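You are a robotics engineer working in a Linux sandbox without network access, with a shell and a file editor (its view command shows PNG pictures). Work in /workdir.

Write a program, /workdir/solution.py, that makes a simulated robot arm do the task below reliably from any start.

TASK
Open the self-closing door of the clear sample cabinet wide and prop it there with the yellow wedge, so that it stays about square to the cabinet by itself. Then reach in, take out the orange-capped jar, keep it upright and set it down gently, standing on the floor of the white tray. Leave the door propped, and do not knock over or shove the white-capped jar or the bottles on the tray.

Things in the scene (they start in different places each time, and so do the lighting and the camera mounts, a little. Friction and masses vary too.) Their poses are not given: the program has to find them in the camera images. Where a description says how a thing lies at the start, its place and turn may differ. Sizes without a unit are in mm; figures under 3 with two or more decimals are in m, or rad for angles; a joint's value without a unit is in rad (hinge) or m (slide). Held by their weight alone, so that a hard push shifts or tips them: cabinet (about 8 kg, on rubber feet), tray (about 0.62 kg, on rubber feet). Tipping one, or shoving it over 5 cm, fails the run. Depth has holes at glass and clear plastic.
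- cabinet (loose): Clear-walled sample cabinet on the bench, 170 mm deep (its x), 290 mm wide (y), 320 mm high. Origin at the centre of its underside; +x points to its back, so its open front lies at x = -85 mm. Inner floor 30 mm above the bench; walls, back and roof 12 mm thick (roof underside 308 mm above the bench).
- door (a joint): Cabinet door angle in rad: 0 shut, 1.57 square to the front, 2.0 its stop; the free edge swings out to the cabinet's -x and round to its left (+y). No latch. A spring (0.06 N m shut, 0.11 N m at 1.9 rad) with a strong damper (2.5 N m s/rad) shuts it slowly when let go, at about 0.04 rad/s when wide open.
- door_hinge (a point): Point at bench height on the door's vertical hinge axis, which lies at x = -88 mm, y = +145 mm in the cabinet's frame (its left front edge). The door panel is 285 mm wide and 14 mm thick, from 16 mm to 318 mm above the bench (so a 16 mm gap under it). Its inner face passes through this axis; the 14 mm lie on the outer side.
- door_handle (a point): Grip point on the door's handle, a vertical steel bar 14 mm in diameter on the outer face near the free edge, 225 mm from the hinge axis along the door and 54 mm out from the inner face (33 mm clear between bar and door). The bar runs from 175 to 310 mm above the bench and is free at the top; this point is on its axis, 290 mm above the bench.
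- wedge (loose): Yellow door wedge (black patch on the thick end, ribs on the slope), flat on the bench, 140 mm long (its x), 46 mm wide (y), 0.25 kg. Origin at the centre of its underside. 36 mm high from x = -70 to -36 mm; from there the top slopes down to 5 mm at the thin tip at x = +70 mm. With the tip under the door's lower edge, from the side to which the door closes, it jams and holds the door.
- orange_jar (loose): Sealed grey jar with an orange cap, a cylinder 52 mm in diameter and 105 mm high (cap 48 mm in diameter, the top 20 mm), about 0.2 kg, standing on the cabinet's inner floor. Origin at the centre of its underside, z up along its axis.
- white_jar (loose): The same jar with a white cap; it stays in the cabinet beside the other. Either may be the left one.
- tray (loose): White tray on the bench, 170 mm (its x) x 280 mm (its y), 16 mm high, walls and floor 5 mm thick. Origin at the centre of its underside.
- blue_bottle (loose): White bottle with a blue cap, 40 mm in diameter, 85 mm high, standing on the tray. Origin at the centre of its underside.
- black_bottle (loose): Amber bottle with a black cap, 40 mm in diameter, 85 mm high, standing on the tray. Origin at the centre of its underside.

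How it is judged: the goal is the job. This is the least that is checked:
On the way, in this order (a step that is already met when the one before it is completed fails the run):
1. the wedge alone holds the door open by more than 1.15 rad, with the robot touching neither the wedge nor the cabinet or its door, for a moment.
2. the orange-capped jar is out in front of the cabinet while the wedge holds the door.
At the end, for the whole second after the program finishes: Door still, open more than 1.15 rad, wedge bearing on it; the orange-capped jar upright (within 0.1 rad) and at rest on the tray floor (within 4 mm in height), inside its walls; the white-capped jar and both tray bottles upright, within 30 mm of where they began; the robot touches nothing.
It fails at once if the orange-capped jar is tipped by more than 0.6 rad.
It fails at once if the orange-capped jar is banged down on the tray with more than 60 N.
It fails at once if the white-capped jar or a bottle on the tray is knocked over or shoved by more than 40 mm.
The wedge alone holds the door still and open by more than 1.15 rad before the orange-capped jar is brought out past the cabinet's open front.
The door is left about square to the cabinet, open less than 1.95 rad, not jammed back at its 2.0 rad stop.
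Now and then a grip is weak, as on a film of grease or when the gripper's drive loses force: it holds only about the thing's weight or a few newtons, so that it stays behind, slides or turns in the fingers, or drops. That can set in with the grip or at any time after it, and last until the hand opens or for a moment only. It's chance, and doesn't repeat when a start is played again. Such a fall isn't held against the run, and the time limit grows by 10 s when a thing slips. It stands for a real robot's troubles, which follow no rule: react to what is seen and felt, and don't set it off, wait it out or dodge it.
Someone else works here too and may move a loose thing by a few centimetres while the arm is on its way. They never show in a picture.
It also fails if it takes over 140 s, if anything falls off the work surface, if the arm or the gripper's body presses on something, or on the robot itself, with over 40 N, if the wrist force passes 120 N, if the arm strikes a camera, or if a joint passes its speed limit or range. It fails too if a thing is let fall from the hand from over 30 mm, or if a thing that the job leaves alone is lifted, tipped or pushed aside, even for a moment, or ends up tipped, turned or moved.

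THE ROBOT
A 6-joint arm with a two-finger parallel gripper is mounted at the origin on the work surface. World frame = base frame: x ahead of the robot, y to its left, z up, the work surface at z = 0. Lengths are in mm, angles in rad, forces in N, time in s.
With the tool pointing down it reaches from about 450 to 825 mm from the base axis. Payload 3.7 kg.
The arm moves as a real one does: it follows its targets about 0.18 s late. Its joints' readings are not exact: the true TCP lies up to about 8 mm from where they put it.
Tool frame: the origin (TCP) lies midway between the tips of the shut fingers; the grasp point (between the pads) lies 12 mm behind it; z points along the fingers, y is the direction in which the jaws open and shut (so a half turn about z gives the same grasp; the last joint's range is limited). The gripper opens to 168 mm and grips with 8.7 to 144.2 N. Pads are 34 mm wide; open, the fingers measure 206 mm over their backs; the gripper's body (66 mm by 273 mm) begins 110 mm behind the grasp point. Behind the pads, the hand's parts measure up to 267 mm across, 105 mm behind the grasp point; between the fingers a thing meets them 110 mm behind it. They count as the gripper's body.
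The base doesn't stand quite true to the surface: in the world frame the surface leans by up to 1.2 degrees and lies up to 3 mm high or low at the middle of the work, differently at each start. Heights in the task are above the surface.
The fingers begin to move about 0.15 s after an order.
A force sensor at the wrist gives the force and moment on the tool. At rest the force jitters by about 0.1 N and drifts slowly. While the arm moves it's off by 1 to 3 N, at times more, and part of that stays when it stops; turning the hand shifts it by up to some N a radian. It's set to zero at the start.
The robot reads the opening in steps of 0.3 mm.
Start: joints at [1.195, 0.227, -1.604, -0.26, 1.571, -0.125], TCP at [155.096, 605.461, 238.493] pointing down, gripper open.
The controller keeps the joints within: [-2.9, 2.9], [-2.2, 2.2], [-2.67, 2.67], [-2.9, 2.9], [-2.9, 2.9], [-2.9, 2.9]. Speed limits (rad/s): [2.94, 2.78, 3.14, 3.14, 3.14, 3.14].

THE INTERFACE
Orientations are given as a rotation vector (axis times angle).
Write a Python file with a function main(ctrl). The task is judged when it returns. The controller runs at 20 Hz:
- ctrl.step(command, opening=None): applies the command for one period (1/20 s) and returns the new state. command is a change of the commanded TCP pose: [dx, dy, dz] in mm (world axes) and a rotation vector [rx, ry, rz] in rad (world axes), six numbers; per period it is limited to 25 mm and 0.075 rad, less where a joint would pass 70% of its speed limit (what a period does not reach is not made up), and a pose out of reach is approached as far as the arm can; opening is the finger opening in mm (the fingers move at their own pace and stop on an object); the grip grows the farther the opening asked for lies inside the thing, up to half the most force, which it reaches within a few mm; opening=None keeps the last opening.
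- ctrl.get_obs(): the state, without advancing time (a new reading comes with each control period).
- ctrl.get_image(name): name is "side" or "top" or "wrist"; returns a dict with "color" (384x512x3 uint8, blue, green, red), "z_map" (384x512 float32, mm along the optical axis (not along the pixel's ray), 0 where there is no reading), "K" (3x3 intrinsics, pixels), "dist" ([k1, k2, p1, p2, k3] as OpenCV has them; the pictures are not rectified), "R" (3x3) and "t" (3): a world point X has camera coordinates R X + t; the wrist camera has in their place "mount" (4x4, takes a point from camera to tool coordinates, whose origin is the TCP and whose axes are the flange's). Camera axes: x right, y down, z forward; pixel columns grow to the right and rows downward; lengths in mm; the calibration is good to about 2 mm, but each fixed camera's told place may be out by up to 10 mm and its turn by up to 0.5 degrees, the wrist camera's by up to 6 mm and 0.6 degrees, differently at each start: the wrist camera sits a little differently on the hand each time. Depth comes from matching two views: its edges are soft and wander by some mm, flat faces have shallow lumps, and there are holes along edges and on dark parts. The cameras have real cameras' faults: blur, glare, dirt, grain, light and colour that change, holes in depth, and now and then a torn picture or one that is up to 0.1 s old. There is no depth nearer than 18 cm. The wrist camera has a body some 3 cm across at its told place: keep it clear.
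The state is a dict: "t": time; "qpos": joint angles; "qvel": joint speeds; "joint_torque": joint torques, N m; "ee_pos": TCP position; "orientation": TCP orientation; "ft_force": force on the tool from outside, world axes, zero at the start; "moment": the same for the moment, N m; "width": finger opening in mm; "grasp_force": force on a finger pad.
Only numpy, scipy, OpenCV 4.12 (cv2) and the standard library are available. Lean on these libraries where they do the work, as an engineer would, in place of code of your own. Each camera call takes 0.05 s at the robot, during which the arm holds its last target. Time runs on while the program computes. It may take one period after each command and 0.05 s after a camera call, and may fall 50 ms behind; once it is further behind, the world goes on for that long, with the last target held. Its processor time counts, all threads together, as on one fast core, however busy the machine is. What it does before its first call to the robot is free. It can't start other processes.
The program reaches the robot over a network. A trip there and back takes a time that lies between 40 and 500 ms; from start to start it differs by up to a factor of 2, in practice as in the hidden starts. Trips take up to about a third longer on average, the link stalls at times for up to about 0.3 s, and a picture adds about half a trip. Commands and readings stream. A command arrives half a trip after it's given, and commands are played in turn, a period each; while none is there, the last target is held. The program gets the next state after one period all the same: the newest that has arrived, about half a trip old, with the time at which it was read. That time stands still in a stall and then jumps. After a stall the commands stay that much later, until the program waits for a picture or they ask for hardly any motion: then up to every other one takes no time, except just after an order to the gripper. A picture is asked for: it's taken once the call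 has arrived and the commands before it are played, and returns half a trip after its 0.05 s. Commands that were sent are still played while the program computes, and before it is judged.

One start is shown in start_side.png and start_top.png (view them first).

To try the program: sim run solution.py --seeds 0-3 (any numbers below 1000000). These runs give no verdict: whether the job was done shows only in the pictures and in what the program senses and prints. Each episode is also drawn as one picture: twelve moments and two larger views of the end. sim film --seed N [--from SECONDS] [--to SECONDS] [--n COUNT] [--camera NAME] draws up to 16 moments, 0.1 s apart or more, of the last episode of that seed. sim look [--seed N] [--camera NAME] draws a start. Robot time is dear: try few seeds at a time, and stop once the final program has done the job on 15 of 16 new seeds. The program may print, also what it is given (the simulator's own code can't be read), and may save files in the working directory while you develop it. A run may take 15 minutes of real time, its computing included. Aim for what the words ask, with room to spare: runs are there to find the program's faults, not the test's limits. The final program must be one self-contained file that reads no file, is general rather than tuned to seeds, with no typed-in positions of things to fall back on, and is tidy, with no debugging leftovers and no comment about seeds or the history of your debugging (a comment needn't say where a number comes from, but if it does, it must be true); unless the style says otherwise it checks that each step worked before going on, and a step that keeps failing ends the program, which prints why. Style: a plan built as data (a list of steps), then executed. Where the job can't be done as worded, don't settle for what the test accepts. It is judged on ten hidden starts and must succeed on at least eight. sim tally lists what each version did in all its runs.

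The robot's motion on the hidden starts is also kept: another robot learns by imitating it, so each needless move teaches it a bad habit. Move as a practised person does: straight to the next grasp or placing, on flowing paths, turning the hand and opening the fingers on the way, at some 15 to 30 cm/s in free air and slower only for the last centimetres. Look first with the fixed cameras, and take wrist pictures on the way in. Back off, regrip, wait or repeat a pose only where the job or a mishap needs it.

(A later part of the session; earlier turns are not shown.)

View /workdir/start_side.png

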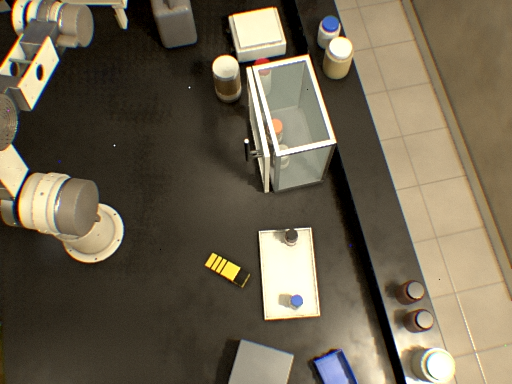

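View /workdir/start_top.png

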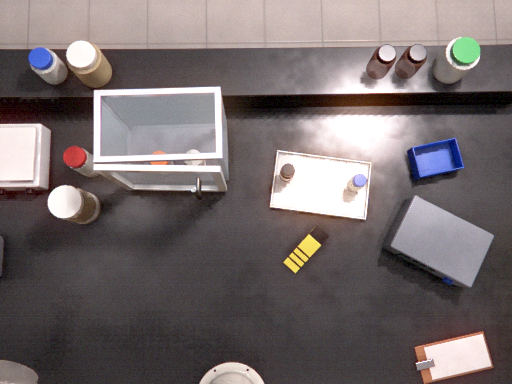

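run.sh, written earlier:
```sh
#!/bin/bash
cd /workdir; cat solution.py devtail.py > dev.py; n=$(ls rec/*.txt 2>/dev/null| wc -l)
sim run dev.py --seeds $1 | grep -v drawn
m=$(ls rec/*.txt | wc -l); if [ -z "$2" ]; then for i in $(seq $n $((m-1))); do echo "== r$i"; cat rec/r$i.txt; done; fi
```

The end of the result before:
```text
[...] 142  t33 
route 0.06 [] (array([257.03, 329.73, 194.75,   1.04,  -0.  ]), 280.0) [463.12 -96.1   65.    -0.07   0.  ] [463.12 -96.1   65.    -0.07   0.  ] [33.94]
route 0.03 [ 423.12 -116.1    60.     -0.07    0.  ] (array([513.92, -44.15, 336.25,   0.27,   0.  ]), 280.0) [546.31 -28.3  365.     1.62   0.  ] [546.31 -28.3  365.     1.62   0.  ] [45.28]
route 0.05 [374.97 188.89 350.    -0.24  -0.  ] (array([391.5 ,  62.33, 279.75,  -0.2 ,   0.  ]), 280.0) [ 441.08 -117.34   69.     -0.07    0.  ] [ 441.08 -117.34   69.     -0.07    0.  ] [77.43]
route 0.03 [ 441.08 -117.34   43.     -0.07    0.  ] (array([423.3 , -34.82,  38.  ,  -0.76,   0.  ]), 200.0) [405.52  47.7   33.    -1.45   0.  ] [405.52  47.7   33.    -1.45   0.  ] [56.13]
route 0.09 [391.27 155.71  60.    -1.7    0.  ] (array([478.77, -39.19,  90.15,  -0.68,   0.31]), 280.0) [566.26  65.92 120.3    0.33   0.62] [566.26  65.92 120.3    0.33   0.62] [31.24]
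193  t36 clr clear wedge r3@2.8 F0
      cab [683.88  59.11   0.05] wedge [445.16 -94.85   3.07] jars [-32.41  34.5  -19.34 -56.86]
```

```bash
cd /workdir && wc solution.py && sed -n 1,420p solution.py
```

```bash
cd /workdir && sed -n 420,850p solution.py
```

```bash
cd /workdir && sed -n '850,$p' solution.py; cat run.sh devtail.py
```

```text
 1263  7104 60895 solution.py
"""Prop the cabinet door open with the wedge and move the orange-capped jar to the tray.

Lengths are in mm, angles in rad. Planning is done in the bench frame: the world frame turned
and shifted so that the bench is z = 0. A hand pose is [x, y, z, yaw, tilt] of the TCP, with the
jaws always level: at tilt 0 the fingers point down and the wrist camera sits on the yaw side;
a positive tilt swings the fingertips toward the yaw side. A place is [x, y, yaw] of a thing.
The job itself is the list PLAN at the end of the file.
"""
from collections import namedtuple
from contextlib import suppress
from itertools import product

import cv2
import numpy as np
from scipy import ndimage
from scipy.optimize import least_squares
from scipy.spatial.transform import Rotation

PERIOD = 0.05
POSE_SCALE = np.array([1, 1, 1, 205, 205])      # a radian of turn counts as this many mm of travel

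# Arm links.
SHOULDER_HEIGHT, SIDE_OFFSET = 309.6, 78.0
UPPER_ARM, FOREARM, WRIST_LINK, TOOL_LENGTH = 334.6, 325.7, 230.2, 313.4
FOLD_LIMITS = [2.66, 2.59]  # of joints 3 and 4: the elbow's range; the wrist nearing the arm itself
ROLL_LIMIT = 2.8            # of the last joint
JOINT_SPEED = 1.5           # rad/s
BODY_BOX = ((-33, -137, -262), (33, 137, -120))     # the gripper's body in the tool frame
FINGER_THICKNESS = 19.0
CAMERA_PLACE = (86.4, 19.6, -221.0)     # of the wrist camera, in the tool frame
FINGER_FACE = 14.0          # tool x of the finger face that the wrist camera sees

# Things.
HINGE = np.array([-88.0, 145.0])
CABINET_FRONT, CABINET_FLOOR, CABINET_TOP = -85.0, 30.0, 320.0
CABINET_INSIDE = (73.0, 133.0)          # x of the back wall, y of the left wall
CABINET_BOXES = [((-85, -145, 0), (85, 145, 30)), ((-85, -145, 308), (85, 145, 320)),
                 ((-85, 133, 0), (85, 145, 320)), ((-85, -145, 0), (85, -133, 320))]
DOOR_BOXES = [((-14, -285, 16), (0, 0, 318)), ((-61, -232, 175), (-14, -218, 310))]
DOOR_WIDTH = 285.0
DOOR_CLOSING_RATE = 0.042
HANDLE = np.array([-54.0, -225.0])      # in the door's frame
HANDLE_TOP, HANDLE_SIZE = 310.0, 14.0
WEDGE_SIZE, WEDGE_HEIGHT = 46.0, 36.0
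WEDGE_JAM = 32.0            # wedge x at which its slope meets the door's lower edge
JAR_SIZE, JAR_HEIGHT = 52.0, 105.0
TRAY_HALF, TRAY_FLOOR = np.array([85.0, 140.0]), 5.0
BOTTLE_SIZE, BOTTLE_TOP = 40.0, 90.0


class StepFailed(Exception):
    """A step did not work; `resume` names the step to go on from, if not the usual one."""

    def __init__(self, why, resume=None):
        super().__init__(why)
        self.resume = resume


# ---------------------------------------------------------------- geometry

def heading(yaw):
    return np.array([np.cos(yaw), np.sin(yaw)])


def wrap(angle):
    return (angle + np.pi) % (2 * np.pi) - np.pi


def turned(xy, yaw):
    c, s = heading(yaw)
    return np.asarray(xy, float) @ np.array([[c, s], [-s, c]])


def to_bench(place, xy):
    return turned(xy, place[2]) + place[:2]


def to_local(place, xy):
    return turned(np.asarray(xy) - place[:2], -place[2])


def door_place(cabinet, angle):
    """The door's frame: origin on the hinge, axes as the cabinet's when it is shut."""
    return np.r_[to_bench(cabinet, HINGE), cabinet[2] - angle]


def hand_rotation(poses):
    poses = np.asarray(poses, float)
    angles = np.stack([poses[..., 3], -poses[..., 4], np.full(poses.shape[:-1], np.pi)], -1)
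    return Rotation.from_euler("ZYX", angles)


def shifted(pose, back=0.0, up=0.0, tilt=0.0):
    """The pose drawn back against its own yaw, raised and tilted."""
    pose = pose + np.array([0, 0, up, 0, tilt])
    pose[..., :2] -= back * heading(pose[..., 3]).T
    return pose


def withdrawn(pose, up):
    """The pose drawn back along the fingers until it is this much higher."""
    return shifted(pose, back=up * np.tan(pose[4]), up=up)


def arm_joints(poses):
    """The first five joint angles for each hand pose, and where joints four and five are."""
    poses = np.atleast_2d(poses)
    axis = hand_rotation(poses).apply([0, 0, 1])
    wrist = poses[:, :3] - TOOL_LENGTH * axis
    radius = np.maximum(np.hypot(wrist[:, 0], wrist[:, 1]), SIDE_OFFSET)
    q1 = np.arctan2(wrist[:, 1], wrist[:, 0]) - np.arcsin(SIDE_OFFSET / radius)
    lean = np.arctan2(axis[:, 0] * np.cos(q1) + axis[:, 1] * np.sin(q1), -axis[:, 2])
    q5 = np.arccos(axis[:, 0] * np.sin(q1) - axis[:, 1] * np.cos(q1))
    r = np.sqrt(radius ** 2 - SIDE_OFFSET ** 2) - WRIST_LINK * np.cos(lean)
    z = wrist[:, 2] - WRIST_LINK * np.sin(lean) - SHOULDER_HEIGHT
    cos_q3 = (r ** 2 + z ** 2 - UPPER_ARM ** 2 - FOREARM ** 2) / (2 * UPPER_ARM * FOREARM)
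    q3 = -np.arccos(np.clip(cos_q3, -1, 1))
    q2 = np.arctan2(r, z) + np.arctan2(FOREARM * np.sin(q3), UPPER_ARM + FOREARM * np.cos(q3))
    link = WRIST_LINK * np.c_[np.cos(lean) * np.cos(q1), np.cos(lean) * np.sin(q1), np.sin(lean)]
    return np.c_[q1, q2, q3, np.pi / 2 - lean - q2 + q3, q5], wrist - link, wrist


def arm_room(poses):
    """Roughly how many mm each pose leaves before a joint turns too far or the arm meets the bench."""
    q, fourth, _ = arm_joints(poses)
    roll = wrap(np.atleast_2d(poses)[:, 3] - q[:, 0])
    spare = np.minimum((FOLD_LIMITS - np.abs(q[:, 2:4])).min(1), ROLL_LIMIT - np.abs(roll))
    return np.minimum(150 * spare, fourth[:, 2] - 65)


def box_distance(points, low, high):
    d = np.maximum(np.subtract(low, points), np.subtract(points, high))
    x, y, z = d[..., 0], d[..., 1], d[..., 2]
    outside = np.sqrt(np.maximum(x, 0) ** 2 + np.maximum(y, 0) ** 2 + np.maximum(z, 0) ** 2)
    return outside + np.minimum(np.maximum(np.maximum(x, y), z), 0)


def boxes_distance(points, place, boxes):
    local = np.concatenate([to_local(place, points[..., :2]), points[..., 2:]], -1)
    return np.min([box_distance(local, *box) for box in boxes], 0)


def cabinet_distance(points, cabinet, door_angle, door_give=0.0):
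    """Signed distance from the cabinet and its door; the door counts as `door_give` farther off."""
    return np.minimum(boxes_distance(points, cabinet, CABINET_BOXES),
                      boxes_distance(points, door_place(cabinet, door_angle), DOOR_BOXES) + door_give)


def cylinder_distance(points, xy, size, top):
    side = np.hypot(points[..., 0] - xy[0], points[..., 1] - xy[1]) - size / 2
    above = points[..., 2] - top
    return np.where((side > 0) & (above > 0), np.hypot(side, above), np.maximum(side, above))


def hand_spheres(opening):
    """Rows [x, y, z, radius] in the tool frame that outline body, fingers, wrist and camera."""
    def lattice(x, y, z):
        return np.stack(np.meshgrid(x, y, z, [0.0]), -1).reshape(-1, 4)

    x, y, z = np.transpose(BODY_BOX)
    back = opening / 2 + FINGER_THICKNESS
    return np.vstack([lattice(np.linspace(*x, 8), y, z), lattice(x, np.linspace(*y, 24), z),
                      lattice(x, y, np.linspace(*z, 15)),
                      lattice([-17, -6, 6, 17], [-back, back], np.linspace(-110, 0, 12)),
                      lattice([-17, 17], [-opening / 2, opening / 2], [0]),
                      [[0, 0, -290, 38], [0, 0, -325, 38], [0, 0, -360, 40], [*CAMERA_PLACE, 19]]])


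def hand_room(poses, spheres, cabinet, door_angle, cylinders, give=0.0):
    """Least distance of hand and wrist link from cabinet, door and cylinders, for each pose.

    Door and cylinders, which yield to a touch where the cabinet does not, count as `give` farther off.
    """
    poses = np.atleast_2d(poses)
    points = spheres[:, :3] @ hand_rotation(poses).as_matrix().transpose(0, 2, 1) + poses[:, None, :3]
    _, fourth, fifth = arm_joints(poses)
    points = np.concatenate([points, np.linspace(fourth, fifth, 7, axis=1)], 1)
    distance = cabinet_distance(points, cabinet, door_angle, give)
    for cylinder in cylinders:
        distance = np.minimum(distance, cylinder_distance(points, *cylinder) + give)
    return (distance - np.r_[spheres[:, 3], 65, [37] * 6]).min(1)


def detour(start, goal, is_clear, rises):
    """The pose at which to bend, if at all, for the shortest clear way from start to goal."""
    offsets = [(x, y, z, 0, 0) for x in (-90, -50, -20, 0, 25, 60) for y in (-150, -100, -50, 0, 50) for z in rises]
    bends = np.array([start + np.repeat(shares, (3, 2)) * (goal - start) + offset
                      for shares in ((0.5, 0.5), (0.25, 0.2), (0.75, 0.8)) for offset in offsets])
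    length = np.linalg.norm((bends - start)[:, :3], axis=1) + np.linalg.norm((goal - bends)[:, :3], axis=1)
    for batch in np.array_split(bends[np.argsort(length.round(), kind="stable")], len(bends) // 10):
        paths = np.concatenate([np.linspace(start, batch, 13, axis=1)[:, 1:],
                                np.linspace(batch, goal, 13, axis=1)[:, 1:-1]], 1)
        for sampled in (slice(11, 12), slice(5, None, 12), slice(0, None, 2)):
            if len(paths):
                paths = paths[is_clear(paths[:, sampled].reshape(-1, 5)).reshape(len(paths), -1).all(1)]
        if len(paths):
            return paths[0, 11]
    return None


def cheapest_sequence(state_costs, change_costs):
    """One state per row of state_costs, so that they and the changes between them cost least."""
    total, parents = state_costs[0], []
    for costs in state_costs[1:]:
        options = total[:, None] + change_costs
        parents.append(options.argmin(0))
        total = options.min(0) + costs
    sequence = [total.argmin()]
    for parent in reversed(parents):
        sequence.append(parent[sequence[-1]])
    return sequence[::-1]


def trajectory(start, legs):
    """One pose per period through the legs (pose, speed), with corners and ends rounded off."""
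    times, poses = [0.0], [start]
    for goal, speed in legs:
        line = np.linspace(poses[-1], goal, 9)
        step = (line[1] - line[0]) * POSE_SCALE
        by_hand = max(np.linalg.norm(step[:3]), np.linalg.norm(step[3:])) / speed
        by_joints = np.abs(np.diff(arm_joints(line)[0], axis=0)).max(1) / JOINT_SPEED
        times.extend(times[-1] + np.cumsum(np.maximum(by_hand, by_joints) + 1e-6))
        poses.extend(line[1:])
    window = np.hanning(9)[1:-1]
    ticks = PERIOD * np.arange(1 - len(window), np.ceil(times[-1] / PERIOD) + len(window))
    return np.stack([np.convolve(np.interp(ticks, times, column), window / window.sum(), "valid")
                     for column in np.transpose(poses)], 1)[1:]


# ---------------------------------------------------------------- vision

Shot = namedtuple("Shot", "points colors time")
RAYS = {}


def camera_points(image):
    """The pixels that have depth, as points in the camera's frame, and their colours.

    Pixels right beside something much nearer are left out: their depth is smeared.
    """
    key = image["K"].tobytes()
    if key not in RAYS:
        rows, columns = np.indices(image["z_map"].shape)
        pixels = np.stack([columns, rows], -1).reshape(-1, 1, 2).astype(np.float32)
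        flat = cv2.undistortPoints(pixels, image["K"], image["dist"])[:, 0]
        RAYS[key] = np.c_[flat, np.ones(len(flat))]
    nearest = cv2.erode(np.where(image["z_map"] > 0, image["z_map"], np.inf), np.ones((7, 7)))
    depth = image["z_map"].ravel()
    seen = (depth > 0) & (depth < nearest.ravel() + 0.1 * depth)
    return RAYS[key][seen] * depth[seen, None], image["color"].reshape(-1, 3)[seen]


def bench_plane(points):
    """[a, b, c] of z = a x + b y + c through the lowest large surface."""
    low = points[::11]
    low = low[np.abs(low[:, 2]) < 40]
    if len(low) < 300:
        raise StepFailed("the bench is not in the picture")
    terms = np.c_[low[:, :2], np.ones(len(low))]
    keep = low[:, 2] <= np.percentile(low[:, 2], 70)
    for _ in range(6):
        plane = np.linalg.lstsq(terms[keep], low[keep, 2], rcond=None)[0]
        error = np.abs(terms @ plane - low[:, 2])
        keep = error < 3.2 * np.median(error[keep])
    return plane


def leaning(slope):
    """The rotation that takes the z axis to the normal of a plane with this slope."""
    return Rotation.from_rotvec([slope[1], -slope[0], 0])


def finger_offset(points, opening):
    """How far the fingertips appear from their true place, given points in the tool frame."""
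    x, y, z = points.T
    near = (np.abs(x - 5) < 25) & (np.abs(np.abs(y) - opening / 2 - 10) < 22) & (z > -28) & (z < 12)
    found = []
    for side in (-1, 1):
        finger = points[near & (y * side > 0)]
        if len(finger) < 200:
            raise StepFailed("the fingers are not in the wrist picture")
        face_x = np.percentile(finger[:, 0], 75)
        face = finger[np.abs(finger[:, 0] - face_x) < 2.5]
        found.append([face_x - FINGER_FACE, np.percentile(face[:, 1], [3, 97]).mean(),
                      np.percentile(face[:, 2], 97)])
    return np.mean(found, 0)


def height_map(points, corner, cells, cell):
    """Mean height in each cell of a grid, and which cells have any point."""
    index = np.round((points[:, :2] - corner) / cell).astype(int)
    on = (index.min(1) >= 0) & (index[:, 0] < cells[0]) & (index[:, 1] < cells[1])
    flat = index[on, 0] * cells[1] + index[on, 1]
    count = np.bincount(flat, minlength=cells[0] * cells[1]).reshape(cells)
    total = np.bincount(flat, points[on, 2], cells[0] * cells[1]).reshape(cells)
    return (total / np.maximum(count, 1)).astype(np.float32), (count > 0).astype(np.float32)


def match_shape(points, shape, half, area, yaws, cell, least_seen=0.4):
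    """Where the heights shape(x, y), over the half sizes `half`, best fit the points.

    Returns the place, searched within area = (low corner, high corner), and its misfit:
    0 for a perfect match, 1 for an empty bench.
    """
    reach = int(np.hypot(*half) / cell) + 1
    low, high = np.asarray(area, float)
    cells = ((high - low) / cell).astype(int) + 2 * reach + 1
    height, seen = height_map(points, low - reach * cell, cells, cell)
    offsets = (np.indices((2 * reach + 1,) * 2).transpose(1, 2, 0) - reach) * cell
    best = (None, np.inf)

    def correlate(grid, kernel):
        return cv2.matchTemplate(grid, kernel.astype(np.float32), cv2.TM_CCORR)

    for yaw in yaws:
        local = turned(offsets, -yaw)
        window = (np.abs(local) <= half).all(-1)
        model = shape(local[..., 0], local[..., 1]) * window
        energy = correlate(seen, model ** 2)
        misfit = 1 + ((correlate(height ** 2, window) - 2 * correlate(height, model))
                      / np.maximum(energy, 1e-6))
        misfit[energy < least_seen * (model ** 2).sum()] = np.inf
        spot = np.unravel_index(misfit.argmin(), misfit.shape)
        if misfit[spot] < best[1]:
            best = (np.r_[low + np.multiply(spot, cell), yaw], float(misfit[spot]))
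    return best


def around(xy, radius):
    return xy[:2] - radius, xy[:2] + radius


def clipped(points, top):
    return np.c_[points[:, :2], np.clip(points[:, 2], -top, top)]


def soft_box(x, y, half_x, half_y):
    return np.clip(0.5 + np.minimum(half_x - np.abs(x), half_y - np.abs(y)) / 4, 0, 1)


def find_wedge(shot, area, yaws, cell, worst=0.3):
    def shape(x, y):
        return np.interp(x, [-36, 70], [WEDGE_HEIGHT, 5]) * soft_box(x, y, 70, 23)

    points = clipped(shot.points[shot.points[:, 2] < 200], 60)
    place, misfit = match_shape(points, shape, (80, 35), area, yaws, cell)
    if misfit > worst:
        raise StepFailed("the wedge is not seen lying on the bench")
    return place


def pin_wedge(shot, area, yaws, cell):
    """A rough search for the wedge, then a fine one that has to fit well."""
    rough = find_wedge(shot, area, yaws, 7)
    return find_wedge(shot, around(rough, 12), rough[2] + np.linspace(-0.16, 0.16, 11), cell, 0.1 + 0.03 * cell)


def find_tray(shot, area, yaws, cell):
    def shape(x, y):
        return 10 * soft_box(x, y, *TRAY_HALF + 1) - 5 * soft_box(x, y, *TRAY_HALF - 6)

    points = clipped(shot.points[shot.points[:, 2] < 22], 11)
    place, misfit = match_shape(points, shape, TRAY_HALF + 22, area, yaws, cell, 0.3)
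    if misfit > 0.75:
        raise StepFailed("the tray is not seen")
    return place


def roof_points(shot):
    return shot.points[np.abs(shot.points[:, 2] - (CABINET_TOP - 2)) < 10]


def find_cabinet(shot, area):
    """A first guess of the cabinet's place, from the frame of its roof; it faces the robot."""
    def shape(x, y):
        return soft_box(x + 10, y, 95, 145) - soft_box(x, y, 70, 130)

    points = shot.points[shot.points[:, 2] < CABINET_TOP + 30]
    marks = np.c_[points[:, :2], points[:, 2] > CABINET_TOP - 15]
    place, misfit = match_shape(marks, shape, (120, 160), area, np.arange(-0.5, 0.51, 0.1), 8)
    if misfit > 0.7:
        raise StepFailed("the cabinet is not seen")
    return place


def door_top_distance(xy, cabinet, angle):
    x, y = to_local(door_place(cabinet, angle), xy).T
    return np.hypot(x + 7, y - np.clip(y, -278, -7))


def fit_roof(shot, cabinet):
    """The cabinet's place refined on the visible part of its roof frame."""
    xy = roof_points(shot)[:, :2]

    def distance(place, xy):
        x, y = (np.abs(to_local(place, xy)) - [78, 138]).T
        return np.maximum(x, y)

    for reach, scale in ((45, 8), (11, 4)):
        used = xy[(np.abs(distance(cabinet, xy)) < reach) & (to_local(cabinet, xy)[:, 0] > -75 - reach)]
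        if len(used) < 150:
            raise StepFailed("the cabinet's roof is not seen")
        used = used[::1 + len(used) // 1200]
        cabinet = least_squares(distance, cabinet, args=(used,), loss="cauchy", f_scale=scale,
                                x_scale=[1, 1, 0.01], xtol=1e-4).x
    return cabinet


def find_door(shot, cabinet, angles):
    """The door angle, among those given, whose line best covers the door's top edge."""
    xy = roof_points(shot)[:, :2]
    xy = xy[np.abs(np.linalg.norm(xy - to_bench(cabinet, HINGE), axis=1) - 160) < 125]
    xy = xy[to_local(cabinet, xy)[:, 0] < CABINET_FRONT - 1]
    xy = xy[::1 + len(xy) // 2000]
    support = [np.maximum(1 - (door_top_distance(xy, cabinet, angle) / 11) ** 2, 0).sum()
               for angle in angles]
    if max(support) < 40:
        raise StepFailed("the door is not seen")
    return angles[np.argmax(support)]
```

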